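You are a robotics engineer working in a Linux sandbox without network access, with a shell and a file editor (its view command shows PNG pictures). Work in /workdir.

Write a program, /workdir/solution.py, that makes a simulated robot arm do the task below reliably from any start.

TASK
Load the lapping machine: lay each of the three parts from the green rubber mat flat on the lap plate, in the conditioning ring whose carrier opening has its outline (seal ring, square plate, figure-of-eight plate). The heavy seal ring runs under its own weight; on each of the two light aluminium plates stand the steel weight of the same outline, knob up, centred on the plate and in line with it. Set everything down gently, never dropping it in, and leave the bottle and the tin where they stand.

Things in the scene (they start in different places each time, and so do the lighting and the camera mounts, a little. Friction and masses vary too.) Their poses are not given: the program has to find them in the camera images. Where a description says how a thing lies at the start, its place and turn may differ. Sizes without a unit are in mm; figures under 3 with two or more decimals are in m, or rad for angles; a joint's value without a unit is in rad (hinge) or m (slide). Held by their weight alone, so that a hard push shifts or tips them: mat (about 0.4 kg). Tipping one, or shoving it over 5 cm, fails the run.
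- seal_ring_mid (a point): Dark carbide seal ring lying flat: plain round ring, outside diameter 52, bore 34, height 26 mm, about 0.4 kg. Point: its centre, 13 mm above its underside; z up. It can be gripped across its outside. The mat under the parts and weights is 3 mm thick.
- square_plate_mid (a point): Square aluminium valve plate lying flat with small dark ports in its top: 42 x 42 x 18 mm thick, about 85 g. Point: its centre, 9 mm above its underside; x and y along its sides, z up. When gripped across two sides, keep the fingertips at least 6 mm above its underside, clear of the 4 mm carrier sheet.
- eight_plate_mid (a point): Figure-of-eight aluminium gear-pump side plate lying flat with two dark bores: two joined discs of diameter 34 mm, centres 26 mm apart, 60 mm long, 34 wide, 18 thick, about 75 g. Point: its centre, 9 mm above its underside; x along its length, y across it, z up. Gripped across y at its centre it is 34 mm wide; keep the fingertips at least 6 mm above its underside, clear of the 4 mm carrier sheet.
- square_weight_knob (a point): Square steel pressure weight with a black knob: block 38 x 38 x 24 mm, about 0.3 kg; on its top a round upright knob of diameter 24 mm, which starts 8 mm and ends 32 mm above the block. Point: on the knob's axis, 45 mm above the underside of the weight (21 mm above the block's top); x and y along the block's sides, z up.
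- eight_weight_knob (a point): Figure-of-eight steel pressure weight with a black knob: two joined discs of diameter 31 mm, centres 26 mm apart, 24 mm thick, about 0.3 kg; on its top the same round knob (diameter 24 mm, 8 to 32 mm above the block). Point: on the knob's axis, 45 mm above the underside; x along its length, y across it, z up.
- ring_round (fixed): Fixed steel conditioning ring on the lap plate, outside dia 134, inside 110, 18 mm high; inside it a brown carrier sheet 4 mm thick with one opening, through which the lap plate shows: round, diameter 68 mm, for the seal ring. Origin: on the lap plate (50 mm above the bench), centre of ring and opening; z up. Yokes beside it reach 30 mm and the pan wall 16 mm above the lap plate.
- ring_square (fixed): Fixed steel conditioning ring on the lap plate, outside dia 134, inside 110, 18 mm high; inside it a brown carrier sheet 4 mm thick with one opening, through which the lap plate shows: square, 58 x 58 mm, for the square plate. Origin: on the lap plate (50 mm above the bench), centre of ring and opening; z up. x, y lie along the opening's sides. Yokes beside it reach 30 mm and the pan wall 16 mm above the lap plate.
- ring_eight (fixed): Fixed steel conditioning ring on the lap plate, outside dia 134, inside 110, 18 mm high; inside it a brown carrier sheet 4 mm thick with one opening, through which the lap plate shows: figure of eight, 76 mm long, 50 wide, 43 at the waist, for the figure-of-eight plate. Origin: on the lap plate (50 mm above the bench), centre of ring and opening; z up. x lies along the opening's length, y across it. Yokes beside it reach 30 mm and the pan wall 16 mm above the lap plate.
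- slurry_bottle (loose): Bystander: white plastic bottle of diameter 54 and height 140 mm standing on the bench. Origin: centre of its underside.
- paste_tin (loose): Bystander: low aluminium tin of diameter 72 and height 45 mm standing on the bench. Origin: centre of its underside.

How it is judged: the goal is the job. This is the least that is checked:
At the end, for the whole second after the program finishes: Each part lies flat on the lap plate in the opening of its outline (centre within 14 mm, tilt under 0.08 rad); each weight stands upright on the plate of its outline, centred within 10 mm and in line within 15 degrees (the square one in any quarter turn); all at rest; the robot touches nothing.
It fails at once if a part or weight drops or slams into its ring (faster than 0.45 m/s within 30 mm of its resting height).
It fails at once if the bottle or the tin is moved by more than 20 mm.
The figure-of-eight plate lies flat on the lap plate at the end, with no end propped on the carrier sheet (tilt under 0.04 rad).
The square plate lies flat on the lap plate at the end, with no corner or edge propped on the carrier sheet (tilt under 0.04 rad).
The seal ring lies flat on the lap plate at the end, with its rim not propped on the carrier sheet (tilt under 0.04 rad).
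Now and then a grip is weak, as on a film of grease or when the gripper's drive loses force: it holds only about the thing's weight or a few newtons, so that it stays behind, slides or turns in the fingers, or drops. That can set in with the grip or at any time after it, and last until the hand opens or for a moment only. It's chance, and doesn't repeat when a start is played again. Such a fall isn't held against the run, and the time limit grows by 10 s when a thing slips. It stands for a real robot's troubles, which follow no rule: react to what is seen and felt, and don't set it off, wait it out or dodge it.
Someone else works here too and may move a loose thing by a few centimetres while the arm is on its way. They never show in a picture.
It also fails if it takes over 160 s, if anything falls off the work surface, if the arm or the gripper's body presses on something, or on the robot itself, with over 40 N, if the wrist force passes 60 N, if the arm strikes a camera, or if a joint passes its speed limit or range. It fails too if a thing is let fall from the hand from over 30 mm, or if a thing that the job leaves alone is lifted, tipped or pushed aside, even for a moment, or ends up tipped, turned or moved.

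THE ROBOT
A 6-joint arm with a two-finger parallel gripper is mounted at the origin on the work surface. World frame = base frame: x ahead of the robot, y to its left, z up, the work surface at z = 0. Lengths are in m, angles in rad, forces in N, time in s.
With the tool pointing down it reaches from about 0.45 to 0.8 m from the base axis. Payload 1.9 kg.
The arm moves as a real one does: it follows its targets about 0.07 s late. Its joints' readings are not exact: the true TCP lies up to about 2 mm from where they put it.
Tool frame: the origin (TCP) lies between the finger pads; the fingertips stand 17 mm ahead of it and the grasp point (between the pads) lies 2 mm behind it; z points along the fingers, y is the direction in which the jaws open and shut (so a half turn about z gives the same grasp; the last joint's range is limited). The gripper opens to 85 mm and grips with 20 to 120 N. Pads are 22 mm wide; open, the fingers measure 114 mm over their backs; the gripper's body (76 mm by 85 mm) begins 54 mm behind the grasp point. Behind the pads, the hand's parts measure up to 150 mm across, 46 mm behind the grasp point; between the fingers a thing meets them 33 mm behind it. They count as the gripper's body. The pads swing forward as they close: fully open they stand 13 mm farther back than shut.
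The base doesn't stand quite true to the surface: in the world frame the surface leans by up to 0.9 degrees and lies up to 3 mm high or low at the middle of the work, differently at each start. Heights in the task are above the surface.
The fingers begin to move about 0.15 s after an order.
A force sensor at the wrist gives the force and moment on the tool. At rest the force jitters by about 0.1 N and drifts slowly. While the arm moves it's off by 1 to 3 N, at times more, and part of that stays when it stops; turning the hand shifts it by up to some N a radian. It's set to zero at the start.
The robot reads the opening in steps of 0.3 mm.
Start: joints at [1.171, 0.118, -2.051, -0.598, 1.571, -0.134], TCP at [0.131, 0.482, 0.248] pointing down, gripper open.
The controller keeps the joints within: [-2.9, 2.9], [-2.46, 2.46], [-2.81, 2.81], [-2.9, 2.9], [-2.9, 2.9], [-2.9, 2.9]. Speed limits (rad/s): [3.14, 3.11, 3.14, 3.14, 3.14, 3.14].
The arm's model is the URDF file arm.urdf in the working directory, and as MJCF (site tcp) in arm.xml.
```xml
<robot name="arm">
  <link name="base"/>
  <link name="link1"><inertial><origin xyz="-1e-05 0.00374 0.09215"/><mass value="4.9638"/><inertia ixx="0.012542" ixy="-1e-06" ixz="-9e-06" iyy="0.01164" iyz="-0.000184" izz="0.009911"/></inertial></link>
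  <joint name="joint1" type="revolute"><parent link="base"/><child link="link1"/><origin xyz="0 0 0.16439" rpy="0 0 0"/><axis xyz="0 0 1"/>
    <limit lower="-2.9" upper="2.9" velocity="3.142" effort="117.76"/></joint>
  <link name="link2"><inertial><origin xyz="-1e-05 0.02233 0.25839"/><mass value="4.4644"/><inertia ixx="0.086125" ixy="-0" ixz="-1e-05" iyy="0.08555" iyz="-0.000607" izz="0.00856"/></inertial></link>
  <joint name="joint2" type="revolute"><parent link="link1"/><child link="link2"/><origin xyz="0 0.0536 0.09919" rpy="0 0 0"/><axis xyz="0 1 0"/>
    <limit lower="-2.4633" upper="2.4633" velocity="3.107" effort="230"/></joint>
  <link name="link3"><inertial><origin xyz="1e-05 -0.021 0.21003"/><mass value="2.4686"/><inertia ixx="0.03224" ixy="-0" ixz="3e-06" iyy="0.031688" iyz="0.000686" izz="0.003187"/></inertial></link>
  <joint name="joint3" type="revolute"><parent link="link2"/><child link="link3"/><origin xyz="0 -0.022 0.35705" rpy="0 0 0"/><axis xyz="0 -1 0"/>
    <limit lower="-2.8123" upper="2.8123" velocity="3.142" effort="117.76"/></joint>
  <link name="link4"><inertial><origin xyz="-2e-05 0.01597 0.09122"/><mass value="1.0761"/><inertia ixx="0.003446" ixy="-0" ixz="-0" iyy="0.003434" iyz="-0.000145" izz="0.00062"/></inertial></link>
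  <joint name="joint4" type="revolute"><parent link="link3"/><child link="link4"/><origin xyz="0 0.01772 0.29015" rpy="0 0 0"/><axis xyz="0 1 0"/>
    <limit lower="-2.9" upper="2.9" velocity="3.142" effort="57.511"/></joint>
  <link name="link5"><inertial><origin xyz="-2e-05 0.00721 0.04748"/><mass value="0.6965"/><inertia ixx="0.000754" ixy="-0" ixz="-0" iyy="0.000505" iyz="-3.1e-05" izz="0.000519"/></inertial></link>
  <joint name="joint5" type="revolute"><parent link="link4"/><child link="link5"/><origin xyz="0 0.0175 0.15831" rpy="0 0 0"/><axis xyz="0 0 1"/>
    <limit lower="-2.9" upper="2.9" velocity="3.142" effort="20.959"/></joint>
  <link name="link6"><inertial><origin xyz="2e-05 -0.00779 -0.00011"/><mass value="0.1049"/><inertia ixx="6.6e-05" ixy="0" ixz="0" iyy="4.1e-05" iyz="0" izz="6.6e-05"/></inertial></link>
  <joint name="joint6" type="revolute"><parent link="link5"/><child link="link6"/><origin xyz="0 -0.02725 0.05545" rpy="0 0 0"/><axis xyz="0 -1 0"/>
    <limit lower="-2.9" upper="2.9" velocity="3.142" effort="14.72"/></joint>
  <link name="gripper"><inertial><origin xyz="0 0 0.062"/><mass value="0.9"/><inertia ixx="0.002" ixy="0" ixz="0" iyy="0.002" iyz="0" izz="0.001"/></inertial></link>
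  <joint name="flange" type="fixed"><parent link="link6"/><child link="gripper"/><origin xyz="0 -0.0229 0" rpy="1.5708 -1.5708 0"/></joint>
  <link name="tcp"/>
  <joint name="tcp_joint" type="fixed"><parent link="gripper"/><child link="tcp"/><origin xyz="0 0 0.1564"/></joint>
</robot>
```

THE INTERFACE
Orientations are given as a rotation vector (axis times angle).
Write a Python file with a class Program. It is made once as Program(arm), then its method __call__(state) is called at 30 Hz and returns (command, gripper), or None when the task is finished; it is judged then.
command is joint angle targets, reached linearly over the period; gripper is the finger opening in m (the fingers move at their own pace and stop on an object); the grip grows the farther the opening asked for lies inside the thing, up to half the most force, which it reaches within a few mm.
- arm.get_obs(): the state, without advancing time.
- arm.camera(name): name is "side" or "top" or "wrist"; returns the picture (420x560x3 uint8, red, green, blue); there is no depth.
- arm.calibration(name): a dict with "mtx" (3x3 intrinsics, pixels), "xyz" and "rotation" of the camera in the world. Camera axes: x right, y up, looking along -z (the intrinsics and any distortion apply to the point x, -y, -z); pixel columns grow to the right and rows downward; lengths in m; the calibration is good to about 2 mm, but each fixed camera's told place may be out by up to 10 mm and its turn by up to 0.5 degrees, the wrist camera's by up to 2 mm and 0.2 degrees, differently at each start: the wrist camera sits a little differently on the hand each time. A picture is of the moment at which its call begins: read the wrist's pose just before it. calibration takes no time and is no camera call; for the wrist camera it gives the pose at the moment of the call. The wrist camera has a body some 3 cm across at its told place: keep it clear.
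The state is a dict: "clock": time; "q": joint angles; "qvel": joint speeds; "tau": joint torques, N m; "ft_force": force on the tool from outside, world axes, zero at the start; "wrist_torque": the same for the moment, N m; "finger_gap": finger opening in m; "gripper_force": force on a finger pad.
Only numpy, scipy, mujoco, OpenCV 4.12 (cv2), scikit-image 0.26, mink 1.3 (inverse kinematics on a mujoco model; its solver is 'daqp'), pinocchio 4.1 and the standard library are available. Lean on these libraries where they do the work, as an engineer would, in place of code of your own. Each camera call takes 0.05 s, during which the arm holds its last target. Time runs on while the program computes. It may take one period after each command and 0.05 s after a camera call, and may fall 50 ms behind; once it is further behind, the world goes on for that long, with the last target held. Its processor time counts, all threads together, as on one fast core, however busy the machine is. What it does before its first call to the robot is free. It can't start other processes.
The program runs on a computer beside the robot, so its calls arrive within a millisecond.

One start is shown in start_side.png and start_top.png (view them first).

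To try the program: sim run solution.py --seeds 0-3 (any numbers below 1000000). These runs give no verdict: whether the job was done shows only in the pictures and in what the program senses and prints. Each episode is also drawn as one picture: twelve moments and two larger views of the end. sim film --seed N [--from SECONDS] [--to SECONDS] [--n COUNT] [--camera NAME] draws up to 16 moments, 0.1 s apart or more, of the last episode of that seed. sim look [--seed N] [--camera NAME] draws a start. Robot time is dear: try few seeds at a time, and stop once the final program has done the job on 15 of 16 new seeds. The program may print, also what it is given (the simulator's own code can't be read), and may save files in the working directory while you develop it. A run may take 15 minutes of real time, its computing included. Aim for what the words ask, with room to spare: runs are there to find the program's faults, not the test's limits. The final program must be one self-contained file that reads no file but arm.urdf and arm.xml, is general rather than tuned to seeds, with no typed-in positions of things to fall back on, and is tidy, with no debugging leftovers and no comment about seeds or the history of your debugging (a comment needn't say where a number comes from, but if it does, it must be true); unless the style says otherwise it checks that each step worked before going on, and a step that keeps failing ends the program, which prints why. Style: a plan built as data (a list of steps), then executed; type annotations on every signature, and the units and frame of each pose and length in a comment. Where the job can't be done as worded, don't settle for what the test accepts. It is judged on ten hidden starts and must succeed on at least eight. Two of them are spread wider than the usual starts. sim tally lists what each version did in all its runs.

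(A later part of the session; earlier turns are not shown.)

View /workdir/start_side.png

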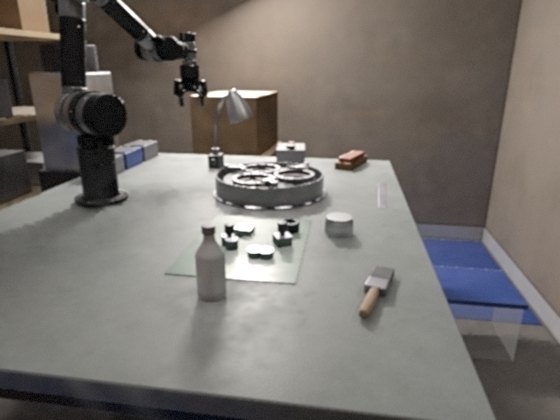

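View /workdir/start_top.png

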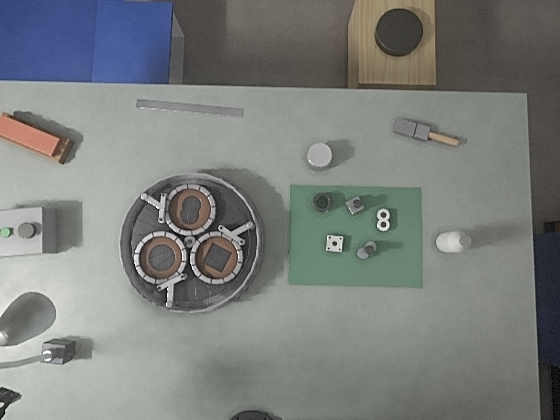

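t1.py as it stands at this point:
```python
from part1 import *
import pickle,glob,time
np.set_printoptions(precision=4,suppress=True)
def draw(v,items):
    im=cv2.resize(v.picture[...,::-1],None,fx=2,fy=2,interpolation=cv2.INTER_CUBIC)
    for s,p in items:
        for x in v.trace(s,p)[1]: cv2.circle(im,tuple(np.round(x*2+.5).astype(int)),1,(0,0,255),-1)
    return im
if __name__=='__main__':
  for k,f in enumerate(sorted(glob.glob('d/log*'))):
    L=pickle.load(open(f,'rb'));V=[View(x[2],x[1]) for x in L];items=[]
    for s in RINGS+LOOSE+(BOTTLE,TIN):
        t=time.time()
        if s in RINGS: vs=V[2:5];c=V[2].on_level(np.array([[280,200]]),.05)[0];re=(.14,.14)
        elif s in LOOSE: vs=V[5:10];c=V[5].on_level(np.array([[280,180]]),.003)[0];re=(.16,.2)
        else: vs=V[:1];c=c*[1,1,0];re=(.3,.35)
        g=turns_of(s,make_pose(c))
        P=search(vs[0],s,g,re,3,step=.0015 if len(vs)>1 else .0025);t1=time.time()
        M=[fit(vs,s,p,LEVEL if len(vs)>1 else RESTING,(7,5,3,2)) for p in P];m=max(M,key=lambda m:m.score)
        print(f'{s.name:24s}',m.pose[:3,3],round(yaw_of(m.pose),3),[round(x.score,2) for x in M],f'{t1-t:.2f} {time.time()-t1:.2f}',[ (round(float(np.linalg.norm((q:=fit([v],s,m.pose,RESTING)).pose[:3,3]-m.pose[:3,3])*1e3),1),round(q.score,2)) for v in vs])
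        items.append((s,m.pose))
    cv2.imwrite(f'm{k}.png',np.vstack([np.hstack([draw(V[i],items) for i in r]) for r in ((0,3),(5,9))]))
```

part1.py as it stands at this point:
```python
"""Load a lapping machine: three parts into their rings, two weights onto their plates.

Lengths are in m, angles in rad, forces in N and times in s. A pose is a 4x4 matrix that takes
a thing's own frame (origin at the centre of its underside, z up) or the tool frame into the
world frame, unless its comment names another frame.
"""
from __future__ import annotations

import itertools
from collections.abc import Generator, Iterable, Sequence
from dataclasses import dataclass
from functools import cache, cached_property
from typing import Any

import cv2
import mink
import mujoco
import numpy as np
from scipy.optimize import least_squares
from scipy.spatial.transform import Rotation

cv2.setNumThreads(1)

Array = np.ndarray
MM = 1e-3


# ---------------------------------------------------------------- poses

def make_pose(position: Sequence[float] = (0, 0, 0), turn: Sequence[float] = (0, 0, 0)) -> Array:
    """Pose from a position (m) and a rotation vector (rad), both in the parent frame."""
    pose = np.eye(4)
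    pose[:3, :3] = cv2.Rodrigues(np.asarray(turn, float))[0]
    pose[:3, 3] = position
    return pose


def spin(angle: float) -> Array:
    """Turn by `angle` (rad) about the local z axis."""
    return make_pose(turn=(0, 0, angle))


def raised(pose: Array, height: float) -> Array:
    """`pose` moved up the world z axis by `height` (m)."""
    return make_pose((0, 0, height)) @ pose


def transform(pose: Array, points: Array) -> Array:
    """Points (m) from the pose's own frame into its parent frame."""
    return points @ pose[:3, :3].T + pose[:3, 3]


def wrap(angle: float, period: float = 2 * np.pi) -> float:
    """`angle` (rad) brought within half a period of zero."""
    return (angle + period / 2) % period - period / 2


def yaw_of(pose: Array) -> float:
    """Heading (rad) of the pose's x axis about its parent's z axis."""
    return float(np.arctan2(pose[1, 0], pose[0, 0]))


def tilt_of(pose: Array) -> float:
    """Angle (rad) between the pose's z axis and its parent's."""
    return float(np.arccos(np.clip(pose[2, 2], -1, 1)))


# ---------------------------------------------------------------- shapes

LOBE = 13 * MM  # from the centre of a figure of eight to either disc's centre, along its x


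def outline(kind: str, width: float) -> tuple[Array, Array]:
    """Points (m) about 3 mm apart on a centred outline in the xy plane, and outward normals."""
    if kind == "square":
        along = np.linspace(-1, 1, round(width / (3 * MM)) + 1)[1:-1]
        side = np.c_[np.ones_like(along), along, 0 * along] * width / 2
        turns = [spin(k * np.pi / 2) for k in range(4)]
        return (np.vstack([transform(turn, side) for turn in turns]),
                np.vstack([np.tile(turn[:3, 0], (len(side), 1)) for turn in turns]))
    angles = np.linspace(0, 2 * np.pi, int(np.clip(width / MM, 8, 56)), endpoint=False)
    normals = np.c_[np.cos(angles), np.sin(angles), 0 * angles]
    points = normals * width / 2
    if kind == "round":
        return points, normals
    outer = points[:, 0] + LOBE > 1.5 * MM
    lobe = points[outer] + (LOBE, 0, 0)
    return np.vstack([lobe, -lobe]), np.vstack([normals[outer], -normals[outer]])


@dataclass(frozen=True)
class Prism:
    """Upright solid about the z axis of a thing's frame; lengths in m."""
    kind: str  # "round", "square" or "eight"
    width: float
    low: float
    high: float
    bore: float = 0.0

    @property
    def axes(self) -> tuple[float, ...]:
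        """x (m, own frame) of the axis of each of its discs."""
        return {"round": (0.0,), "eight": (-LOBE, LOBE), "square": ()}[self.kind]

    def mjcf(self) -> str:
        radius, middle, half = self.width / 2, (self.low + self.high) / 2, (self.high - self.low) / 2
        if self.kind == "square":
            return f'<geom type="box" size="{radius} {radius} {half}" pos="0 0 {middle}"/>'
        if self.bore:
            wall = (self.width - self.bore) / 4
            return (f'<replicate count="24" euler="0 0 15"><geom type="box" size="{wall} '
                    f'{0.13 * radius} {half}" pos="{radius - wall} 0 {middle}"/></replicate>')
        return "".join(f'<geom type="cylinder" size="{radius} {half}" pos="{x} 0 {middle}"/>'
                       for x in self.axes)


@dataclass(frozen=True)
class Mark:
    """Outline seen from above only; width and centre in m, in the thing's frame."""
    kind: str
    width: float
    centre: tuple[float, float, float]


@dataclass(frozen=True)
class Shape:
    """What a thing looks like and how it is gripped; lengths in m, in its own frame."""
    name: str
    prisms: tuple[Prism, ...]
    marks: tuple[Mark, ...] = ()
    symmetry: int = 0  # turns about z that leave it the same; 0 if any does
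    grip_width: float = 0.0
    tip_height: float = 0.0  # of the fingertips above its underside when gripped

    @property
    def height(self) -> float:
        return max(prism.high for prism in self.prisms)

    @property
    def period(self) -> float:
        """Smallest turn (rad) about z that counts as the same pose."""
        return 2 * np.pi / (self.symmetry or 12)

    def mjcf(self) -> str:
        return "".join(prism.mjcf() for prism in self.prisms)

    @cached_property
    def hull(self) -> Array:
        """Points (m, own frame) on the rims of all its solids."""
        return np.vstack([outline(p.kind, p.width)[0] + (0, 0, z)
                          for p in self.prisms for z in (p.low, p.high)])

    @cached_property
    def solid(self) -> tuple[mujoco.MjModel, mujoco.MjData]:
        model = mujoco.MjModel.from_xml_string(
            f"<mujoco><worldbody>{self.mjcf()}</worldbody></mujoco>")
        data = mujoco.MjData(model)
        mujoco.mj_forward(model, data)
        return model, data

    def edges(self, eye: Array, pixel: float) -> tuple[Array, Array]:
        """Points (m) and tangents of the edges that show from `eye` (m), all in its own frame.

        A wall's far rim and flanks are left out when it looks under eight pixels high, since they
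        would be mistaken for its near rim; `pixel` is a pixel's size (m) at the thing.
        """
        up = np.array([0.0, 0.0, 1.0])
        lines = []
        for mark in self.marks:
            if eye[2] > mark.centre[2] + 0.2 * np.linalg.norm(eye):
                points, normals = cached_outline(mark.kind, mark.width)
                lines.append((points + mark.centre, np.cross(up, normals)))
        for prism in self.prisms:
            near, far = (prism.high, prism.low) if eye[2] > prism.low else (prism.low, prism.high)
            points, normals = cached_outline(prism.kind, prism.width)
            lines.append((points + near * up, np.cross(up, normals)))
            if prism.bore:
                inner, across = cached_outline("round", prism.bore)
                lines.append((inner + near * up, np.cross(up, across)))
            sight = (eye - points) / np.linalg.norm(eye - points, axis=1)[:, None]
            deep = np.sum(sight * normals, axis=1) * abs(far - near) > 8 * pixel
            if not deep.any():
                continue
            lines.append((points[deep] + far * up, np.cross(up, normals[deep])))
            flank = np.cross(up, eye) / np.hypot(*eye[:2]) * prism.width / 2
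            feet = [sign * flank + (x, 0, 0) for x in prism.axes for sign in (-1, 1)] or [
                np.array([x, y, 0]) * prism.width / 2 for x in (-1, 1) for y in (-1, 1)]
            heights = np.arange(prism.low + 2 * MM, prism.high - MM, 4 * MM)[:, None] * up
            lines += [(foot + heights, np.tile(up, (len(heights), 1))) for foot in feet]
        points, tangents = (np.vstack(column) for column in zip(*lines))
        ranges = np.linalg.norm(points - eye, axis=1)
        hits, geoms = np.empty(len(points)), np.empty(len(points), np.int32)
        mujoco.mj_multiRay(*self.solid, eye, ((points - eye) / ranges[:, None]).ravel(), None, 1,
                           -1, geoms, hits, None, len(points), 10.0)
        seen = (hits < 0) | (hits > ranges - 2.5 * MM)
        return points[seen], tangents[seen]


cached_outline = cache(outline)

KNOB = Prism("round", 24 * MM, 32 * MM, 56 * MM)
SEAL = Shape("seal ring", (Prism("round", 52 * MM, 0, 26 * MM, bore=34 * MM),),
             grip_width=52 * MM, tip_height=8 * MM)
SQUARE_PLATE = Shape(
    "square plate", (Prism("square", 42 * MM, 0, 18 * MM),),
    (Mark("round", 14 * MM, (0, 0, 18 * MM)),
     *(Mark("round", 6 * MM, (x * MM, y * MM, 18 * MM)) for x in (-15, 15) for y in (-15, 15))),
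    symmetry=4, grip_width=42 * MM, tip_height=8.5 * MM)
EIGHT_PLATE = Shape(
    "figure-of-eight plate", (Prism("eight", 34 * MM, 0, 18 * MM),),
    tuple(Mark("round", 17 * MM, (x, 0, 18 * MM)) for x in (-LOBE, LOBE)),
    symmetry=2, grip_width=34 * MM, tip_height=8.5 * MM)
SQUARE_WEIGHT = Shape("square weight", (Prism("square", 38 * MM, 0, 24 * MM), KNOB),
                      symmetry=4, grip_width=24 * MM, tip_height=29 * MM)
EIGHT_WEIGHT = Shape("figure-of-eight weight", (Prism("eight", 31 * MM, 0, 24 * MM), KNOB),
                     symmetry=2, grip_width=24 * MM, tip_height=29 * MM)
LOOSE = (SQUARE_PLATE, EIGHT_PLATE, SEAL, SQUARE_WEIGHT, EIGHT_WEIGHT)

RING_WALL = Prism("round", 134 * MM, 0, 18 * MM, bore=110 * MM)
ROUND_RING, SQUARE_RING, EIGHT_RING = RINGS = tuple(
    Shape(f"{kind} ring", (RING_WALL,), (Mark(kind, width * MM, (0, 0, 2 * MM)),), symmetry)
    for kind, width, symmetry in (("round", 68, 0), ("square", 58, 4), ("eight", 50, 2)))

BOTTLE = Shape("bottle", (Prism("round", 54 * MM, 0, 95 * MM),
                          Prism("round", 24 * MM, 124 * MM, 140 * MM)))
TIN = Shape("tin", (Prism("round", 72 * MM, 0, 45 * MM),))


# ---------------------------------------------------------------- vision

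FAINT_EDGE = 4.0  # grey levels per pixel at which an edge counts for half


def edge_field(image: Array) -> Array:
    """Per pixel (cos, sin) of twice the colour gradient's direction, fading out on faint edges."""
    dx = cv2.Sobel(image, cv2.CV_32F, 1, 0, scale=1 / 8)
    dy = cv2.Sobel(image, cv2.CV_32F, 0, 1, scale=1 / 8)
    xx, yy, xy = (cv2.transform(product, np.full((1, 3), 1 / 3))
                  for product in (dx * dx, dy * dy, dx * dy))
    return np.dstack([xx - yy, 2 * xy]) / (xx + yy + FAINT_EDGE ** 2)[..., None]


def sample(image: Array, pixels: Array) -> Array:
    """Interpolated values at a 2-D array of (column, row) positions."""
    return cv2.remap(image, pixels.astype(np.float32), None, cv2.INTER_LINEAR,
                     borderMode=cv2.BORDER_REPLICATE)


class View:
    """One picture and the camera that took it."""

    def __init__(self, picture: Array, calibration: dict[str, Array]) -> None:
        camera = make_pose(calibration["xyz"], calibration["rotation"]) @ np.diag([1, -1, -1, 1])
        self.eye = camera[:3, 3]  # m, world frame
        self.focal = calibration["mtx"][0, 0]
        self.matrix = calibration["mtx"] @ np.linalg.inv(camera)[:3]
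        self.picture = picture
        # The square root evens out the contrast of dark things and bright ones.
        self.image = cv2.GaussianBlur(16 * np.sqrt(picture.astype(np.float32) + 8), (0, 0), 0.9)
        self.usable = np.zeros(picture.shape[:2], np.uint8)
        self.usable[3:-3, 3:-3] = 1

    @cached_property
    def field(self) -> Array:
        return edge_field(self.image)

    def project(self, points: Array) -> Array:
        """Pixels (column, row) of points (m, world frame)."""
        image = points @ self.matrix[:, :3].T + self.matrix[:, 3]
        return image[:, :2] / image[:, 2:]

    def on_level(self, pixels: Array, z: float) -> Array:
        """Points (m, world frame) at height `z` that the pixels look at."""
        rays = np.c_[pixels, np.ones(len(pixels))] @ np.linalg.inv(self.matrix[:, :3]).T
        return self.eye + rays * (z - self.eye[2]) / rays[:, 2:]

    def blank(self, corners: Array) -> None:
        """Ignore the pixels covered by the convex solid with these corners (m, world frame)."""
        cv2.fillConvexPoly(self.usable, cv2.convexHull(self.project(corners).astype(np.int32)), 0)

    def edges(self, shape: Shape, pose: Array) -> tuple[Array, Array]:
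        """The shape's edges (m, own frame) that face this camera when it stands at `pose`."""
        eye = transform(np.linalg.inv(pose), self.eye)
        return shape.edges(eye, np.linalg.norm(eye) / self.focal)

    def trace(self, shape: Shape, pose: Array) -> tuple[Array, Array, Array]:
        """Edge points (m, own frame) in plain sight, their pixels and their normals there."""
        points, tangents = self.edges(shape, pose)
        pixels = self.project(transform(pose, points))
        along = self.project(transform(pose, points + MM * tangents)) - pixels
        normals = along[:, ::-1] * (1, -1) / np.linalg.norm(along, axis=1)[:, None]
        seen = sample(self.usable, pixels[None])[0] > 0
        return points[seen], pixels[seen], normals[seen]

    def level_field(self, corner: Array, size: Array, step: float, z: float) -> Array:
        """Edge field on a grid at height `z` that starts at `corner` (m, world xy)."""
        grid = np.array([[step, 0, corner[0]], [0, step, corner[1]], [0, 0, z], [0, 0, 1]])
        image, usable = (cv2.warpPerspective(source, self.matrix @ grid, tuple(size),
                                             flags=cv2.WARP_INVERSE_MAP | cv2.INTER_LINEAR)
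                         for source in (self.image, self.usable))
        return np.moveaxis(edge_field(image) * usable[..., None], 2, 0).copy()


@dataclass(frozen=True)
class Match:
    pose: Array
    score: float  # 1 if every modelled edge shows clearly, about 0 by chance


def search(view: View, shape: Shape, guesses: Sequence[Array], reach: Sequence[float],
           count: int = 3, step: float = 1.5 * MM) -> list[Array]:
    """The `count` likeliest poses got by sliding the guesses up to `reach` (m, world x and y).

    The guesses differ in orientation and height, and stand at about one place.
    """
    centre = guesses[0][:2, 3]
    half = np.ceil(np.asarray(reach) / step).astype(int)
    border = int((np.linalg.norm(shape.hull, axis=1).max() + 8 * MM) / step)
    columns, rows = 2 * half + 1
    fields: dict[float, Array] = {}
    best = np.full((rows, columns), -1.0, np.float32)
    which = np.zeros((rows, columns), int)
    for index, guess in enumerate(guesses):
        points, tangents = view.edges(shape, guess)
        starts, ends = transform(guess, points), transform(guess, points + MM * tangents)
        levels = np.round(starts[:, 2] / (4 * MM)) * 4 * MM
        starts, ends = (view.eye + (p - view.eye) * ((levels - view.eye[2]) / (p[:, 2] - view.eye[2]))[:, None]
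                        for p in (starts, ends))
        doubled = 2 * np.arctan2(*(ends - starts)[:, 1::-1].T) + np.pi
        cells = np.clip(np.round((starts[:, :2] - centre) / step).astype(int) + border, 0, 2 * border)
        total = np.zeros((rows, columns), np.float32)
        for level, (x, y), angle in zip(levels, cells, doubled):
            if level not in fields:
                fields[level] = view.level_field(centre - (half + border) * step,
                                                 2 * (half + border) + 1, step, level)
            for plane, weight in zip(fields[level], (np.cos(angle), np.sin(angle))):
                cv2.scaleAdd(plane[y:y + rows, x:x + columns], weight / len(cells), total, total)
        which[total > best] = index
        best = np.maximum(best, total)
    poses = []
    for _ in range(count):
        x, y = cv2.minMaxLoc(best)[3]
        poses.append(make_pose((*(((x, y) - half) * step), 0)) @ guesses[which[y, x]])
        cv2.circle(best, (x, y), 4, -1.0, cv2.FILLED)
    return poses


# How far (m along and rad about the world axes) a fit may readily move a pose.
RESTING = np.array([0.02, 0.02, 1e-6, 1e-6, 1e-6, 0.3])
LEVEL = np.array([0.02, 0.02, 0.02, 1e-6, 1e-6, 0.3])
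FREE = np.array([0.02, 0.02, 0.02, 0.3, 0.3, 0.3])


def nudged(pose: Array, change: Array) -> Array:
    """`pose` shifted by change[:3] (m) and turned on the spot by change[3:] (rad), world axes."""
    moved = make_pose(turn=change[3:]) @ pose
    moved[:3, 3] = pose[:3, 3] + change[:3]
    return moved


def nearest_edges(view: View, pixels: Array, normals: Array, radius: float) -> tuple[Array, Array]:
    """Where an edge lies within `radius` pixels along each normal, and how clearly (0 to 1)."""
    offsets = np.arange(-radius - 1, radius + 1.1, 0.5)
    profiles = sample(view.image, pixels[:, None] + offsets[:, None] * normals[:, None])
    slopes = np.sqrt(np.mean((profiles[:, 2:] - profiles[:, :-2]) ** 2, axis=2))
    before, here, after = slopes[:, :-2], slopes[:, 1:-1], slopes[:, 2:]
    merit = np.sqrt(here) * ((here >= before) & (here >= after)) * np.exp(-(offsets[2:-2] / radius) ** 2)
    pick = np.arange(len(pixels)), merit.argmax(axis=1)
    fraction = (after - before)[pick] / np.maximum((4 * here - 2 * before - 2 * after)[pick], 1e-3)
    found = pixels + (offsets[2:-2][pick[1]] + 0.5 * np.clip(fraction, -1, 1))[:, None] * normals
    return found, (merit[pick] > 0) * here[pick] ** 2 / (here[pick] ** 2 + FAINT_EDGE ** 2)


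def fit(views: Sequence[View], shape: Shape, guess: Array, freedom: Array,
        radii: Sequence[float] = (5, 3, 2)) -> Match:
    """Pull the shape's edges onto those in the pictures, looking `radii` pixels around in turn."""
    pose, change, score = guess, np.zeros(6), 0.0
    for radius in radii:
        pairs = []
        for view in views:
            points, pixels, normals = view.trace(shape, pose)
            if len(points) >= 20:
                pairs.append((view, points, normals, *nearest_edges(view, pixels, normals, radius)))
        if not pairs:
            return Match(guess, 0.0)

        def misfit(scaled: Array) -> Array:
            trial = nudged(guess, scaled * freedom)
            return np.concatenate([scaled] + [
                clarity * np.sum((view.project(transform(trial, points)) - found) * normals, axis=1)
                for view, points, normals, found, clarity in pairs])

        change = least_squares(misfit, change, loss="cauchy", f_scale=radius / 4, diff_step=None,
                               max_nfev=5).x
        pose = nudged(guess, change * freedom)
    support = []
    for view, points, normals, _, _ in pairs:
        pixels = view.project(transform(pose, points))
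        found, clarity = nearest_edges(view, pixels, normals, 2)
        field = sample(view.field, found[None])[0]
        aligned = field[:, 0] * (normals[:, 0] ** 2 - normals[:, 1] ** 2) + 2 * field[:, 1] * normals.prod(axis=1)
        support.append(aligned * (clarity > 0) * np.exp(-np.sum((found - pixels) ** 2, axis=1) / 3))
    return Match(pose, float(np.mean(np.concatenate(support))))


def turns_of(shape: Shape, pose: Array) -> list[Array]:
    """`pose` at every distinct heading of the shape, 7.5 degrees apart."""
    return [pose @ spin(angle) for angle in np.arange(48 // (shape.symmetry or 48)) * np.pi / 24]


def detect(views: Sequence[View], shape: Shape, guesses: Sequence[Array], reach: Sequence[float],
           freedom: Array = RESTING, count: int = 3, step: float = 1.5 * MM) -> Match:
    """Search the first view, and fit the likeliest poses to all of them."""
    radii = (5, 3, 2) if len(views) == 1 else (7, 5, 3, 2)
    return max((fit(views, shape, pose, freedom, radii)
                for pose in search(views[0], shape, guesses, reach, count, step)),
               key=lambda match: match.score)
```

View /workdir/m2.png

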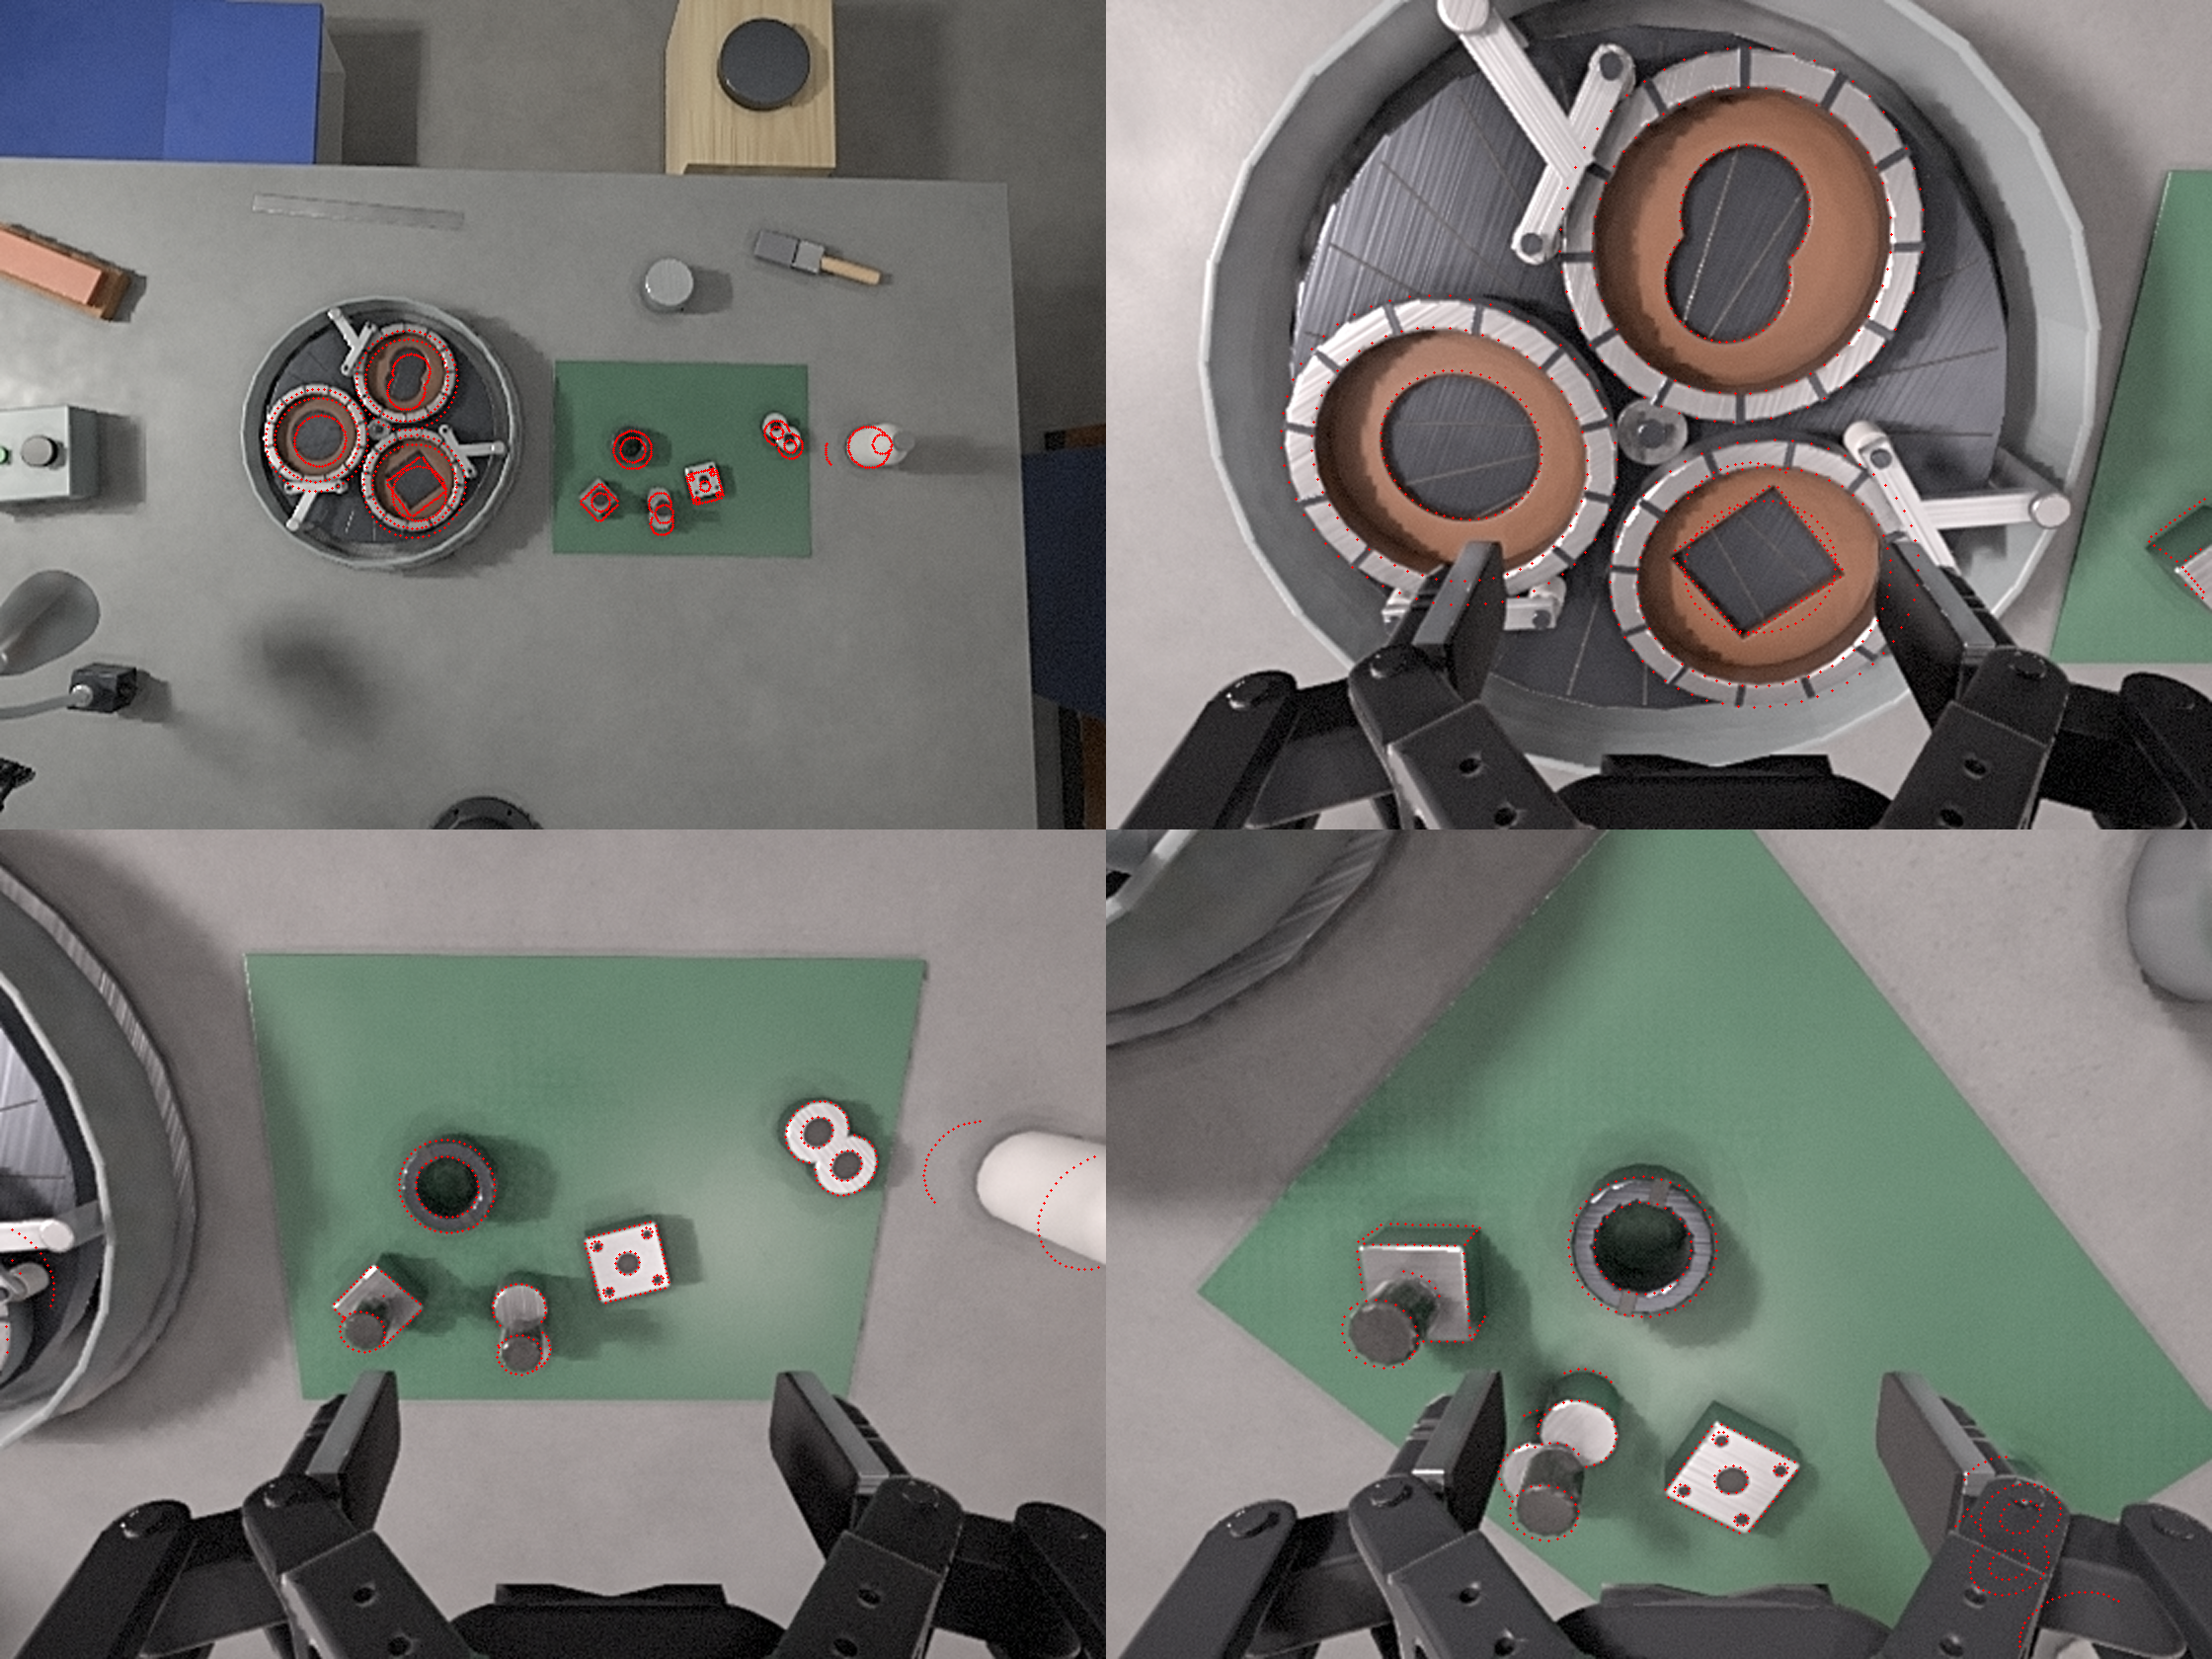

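```bash
cd /workdir; python3 - <<'E'
s=open('part1.py').read()
s=s.replace('''    bore: float = 0.0

''','''    bore: float = 0.0
    domed: bool = False  # its top has no sharp rim

''')
s=s.replace('''            lines.append((points + near * up, np.cross(up, normals)))
''','''            if not prism.domed:
                lines.append((points + near * up, np.cross(up, normals)))
''')
s=s.replace('''            flank = np.cross(up, eye) / np.hypot(*eye[:2]) * prism.width / 2
            feet = [sign * flank + (x, 0, 0) for x in prism.axes for sign in (-1, 1)] or [
                np.array([x, y, 0]) * prism.width / 2 for x in (-1, 1) for y in (-1, 1)]
''','')
s=s.replace('''for foot in feet]''','''for foot in prism.flanks(eye)]''')
s=s.replace('''    def mjcf(self) -> str:
        radius, middle''','''    def flanks(self, eye: Array) -> list[Array]:
        """Feet (m, own frame) of the upright lines that outline it from `eye` (m, own frame)."""
        radius = self.width / 2
        if self.kind == "square":
            return [np.array([x, y, 0]) * radius for x in (-1, 1) for y in (-1, 1)]
        feet = []
        for x, sign in itertools.product(self.axes, (-1, 1)):
            spread = np.arccos(min(radius / np.hypot(eye[0] - x, eye[1]), 1))
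            angle = np.arctan2(eye[1], eye[0] - x) + sign * (spread - 0.02)
            feet.append(np.array([x + radius * np.cos(angle), radius * np.sin(angle), 0]))
        return feet

    def mjcf(self) -> str:
        radius, middle''')
s=s.replace('Prism("round", 54 * MM, 0, 95 * MM),','Prism("round", 54 * MM, 0, 95 * MM, domed=True),')
s=s.replace("* abs(far - near) > 8 * pixel","* abs(far - near) > 6 * pixel").replace("under eight pixels","under six pixels")
open('part1.py','w').write(s)
E
for s in $(seq 10 33); do sim look --seed $s --camera top >/dev/null; done; ls pics | tr '\n' ' '
cat > t2.py <<'E'
from t1 import *
L=pickle.load(open(sorted(glob.glob('d/log*'))[0],'rb'));cal=L[0][1]
out=[]
fs=[f for f in sorted(glob.glob('pics/look_*'),key=lambda f:int(f[10:-4])) if f!='pics/look_7.png']
for f in fs:
    v=View(cv2.imread(f)[...,::-1].copy(),cal)
    r,g,b=cv2.GaussianBlur(v.picture,(0,0),1).astype(float).transpose(2,0,1)
    n,l,st,ce=cv2.connectedComponentsWithStats(((g>1.2*r)&(g>1.08*b)).astype(np.uint8));k=1+st[1:,4].argmax()
    hull=cv2.convexHull(cv2.findNonZero((l==k).astype(np.uint8)));mat=v.on_level(hull[:,0],0.003);c=(mat.min(0)+mat.max(0))/2*[1,1,0]
    brown=((r>1.22*g)&(g>b)).astype(np.uint8)
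    ring=np.zeros((61,61),np.float32)
    # machine: densest brown
    n,l,st,ce=cv2.connectedComponentsWithStats(brown)
    blobs=[(ce[i],st[i]) for i in range(1,n) if 30<st[i,2]<55 and 30<st[i,3]<55 and 0.25<st[i,4]/st[i,2]/st[i,3]<0.7]
    mc=v.on_level(np.array([b[0] for b in blobs]),.054).mean(0)
    v.blank(mat);v.blank(outline('round',.37)[0]+mc)
    it=[];sc=[]
    for s in (BOTTLE,TIN):
        M=[fit([v],s,p,RESTING,(3,2)) for p in search(v,s,[make_pose(c)],(.32,.4),4,.0025)];m=max(M,key=lambda m:m.score);it.append((s,m.pose));sc.append([round(x.score,2) for x in M])
    print(f,len(blobs),c,mc,np.ptp(mat,axis=0),sc)
    out.append(draw(v,it)[160:600,520:1060])
out=[cv2.resize(o,None,fx=.65,fy=.65,interpolation=cv2.INTER_AREA) for o in out]
cv2.imwrite('m.png',np.vstack([np.hstack(out[i:i+6]) for i in range(0,30,6)]))
E
OMP_NUM_THREADS=1 python3 t2.py
cat > t3.py <<'E'
from t1 import *
m=mujoco.MjModel.from_xml_path('arm.xml');d=mujoco.MjData(m)
for k,f in enumerate(sorted(glob.glob('d/log*'))):
    L=pickle.load(open(f,'rb'));V=[View(x[2],x[1]) for x in L];obs=[];X=[]
    Rs=[]
    for x in L: d.qpos[:]=x[3];mujoco.mj_kinematics(m,d);Rs.append(d.site_xmat[0].reshape(3,3).copy())
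    for i,s in enumerate(RINGS+LOOSE):
        if s in RINGS: vs=range(2,5);c=V[2].on_level(np.array([[280,200]]),.05)[0];re=(.14,.14)
        else: vs=range(5,10);c=V[5].on_level(np.array([[280,180]]),.003)[0];re=(.16,.2)
        mm=detect([V[j] for j in vs],s,turns_of(s,make_pose(c)),re,LEVEL);X.append(mm.pose[:3,3])
        for j in vs:
            q=fit([V[j]],s,mm.pose,RESTING)
            if q.score>.45: obs.append((i,j,q.pose[:3,3]+[0,0,s.height*.7],c[2]+s.height*.7))
    for usek in (0,1):
      def res(x):
        r=[]
        for i,j,p,h in obs:
            P=np.r_[x[6+2*i:8+2*i],h+x[0]+x[1]*(p[0]-.55)+x[2]*p[1]]
            e=Rs[j]@[x[3],x[4],0];u=V[j].project((P-e)[None])[0];c=np.array([280,210])
            u=c+(u-c)*(1+usek*x[5]*np.sum((u-c)**2)/331**2)
            r+=list(u-V[j].project(p[None])[0])
        return np.array(r)
      o=least_squares(res,np.r_[np.zeros(6),np.array(X)[:,:2].ravel()],loss='soft_l1',f_scale=.5);print(o.x[:6],np.std(o.fun))
E
OMP_NUM_THREADS=1 python3 t3.py
```

View /workdir/m.png

```text
film_5_0.png film_5_1.png film_5_2.png film_5_3.png look_1.png look_10.png look_11.png look_12.png look_13.png look_14.png look_15.png look_16.png look_17.png look_18.png look_19.png look_2.png look_20.png look_21.png look_22.png look_23.png look_24.png look_25.png look_26.png look_27.png look_28.png look_29.png look_3.png look_30.png look_31.png look_4.png look_5.png look_6.png look_7.png look_8.png look_9.png pics/look_1.png 3 [ 0.5286 -0.2504  0.    ] [0.4982 0.2014 0.054 ] [0.2634 0.352  0.    ] [[0.13, 0.11, 0.1, 0.09], [0.48, 0.48, 0.28, 0.43]]
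pics/look_2.png 3 [ 0.5302 -0.2398  0.    ] [0.5733 0.1726 0.054 ] [0.2677 0.3565 0.    ] [[0.14, 0.69, 0.12, 0.09], [0.22, 0.49, 0.34, 0.33]]
pics/look_3.png 2 [ 0.5423 -0.2745  0.    ] [0.6156 0.1713 0.054 ] [0.2763 0.3609 0.    ] [[0.13, 0.22, 0.07, 0.02], [0.4, 0.44, 0.33, 0.3]]
pics/look_4.png 2 [ 0.5164 -0.2618  0.    ] [0.5609 0.1866 0.054 ] [0.2724 0.3582 0.    ] [[0.05, 0.13, 0.16, 0.08], [0.47, 0.36, 0.38, 0.5]]
pics/look_5.png 3 [ 0.5379 -0.2471  0.    ] [0.6002 0.2037 0.054 ] [0.2691 0.3556 0.    ] [[0.23, 0.08, 0.01, 0.63], [0.48, 0.47, 0.35, 0.33]]
pics/look_6.png 3 [ 0.5208 -0.244   0.    ] [0.5983 0.1837 0.054 ] [0.2698 0.3594 0.    ] [[0.09, 0.18, 0.08, 0.1], [0.42, 0.6, 0.41, 0.33]]
[ 0.003  -0.0076  0.0006  0.0005  0.0015  0.0339] 0.22607435467475664
[ 0.0023 -0.0074  0.0009  0.0007  0.0015  0.0064] 0.21774296768107929
[ 0.0007  0.0218  0.0073 -0.0005  0.0002  0.1857] 0.25963219514089986
[ 0.0004  0.0227  0.0072 -0.0004  0.0002  0.0024] 0.258670400945392
[ 0.002   0.0038  0.011   0.0011 -0.0004 -0.0878] 0.31695256288120627
[ 0.0024  0.0055  0.0107  0.0009 -0.0004 -0.0044] 0.31237603083134585
[ 0.0068  0.0049  0.0109  0.0006 -0.      0.0134] 0.2882338309044478
[ 0.0057  0.0045  0.0108  0.001  -0.      0.0138] 0.2769119445712079
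Traceback (most recent call last):
  File "/workdir/t2.py", line 15, in <module>
    mc=v.on_level(np.array([b[0] for b in blobs]),.054).mean(0)
       ~~~~~~~~~~^^^^^^^^^^^^^^^^^^^^^^^^^^^^^^^^^^^^^^
  File "/workdir/part1.py", line 285, in on_level
    rays = np.c_[pixels, np.ones(len(pixels))] @ np.linalg.inv(self.matrix[:, :3]).T
           ~~~~~~~~~~~~~~~~~~~~~~~~~~~~~~~~~~~~^~~~~~~~~~~~~~~~~~~~~~~~~~~~~~~~~~~~~
ValueError: matmul: Input operand 1 has a mismatch in its core dimension 0, with gufunc signature (n?,k),(k,m?)->(n?,m?) (size 3 is different from 2)
```

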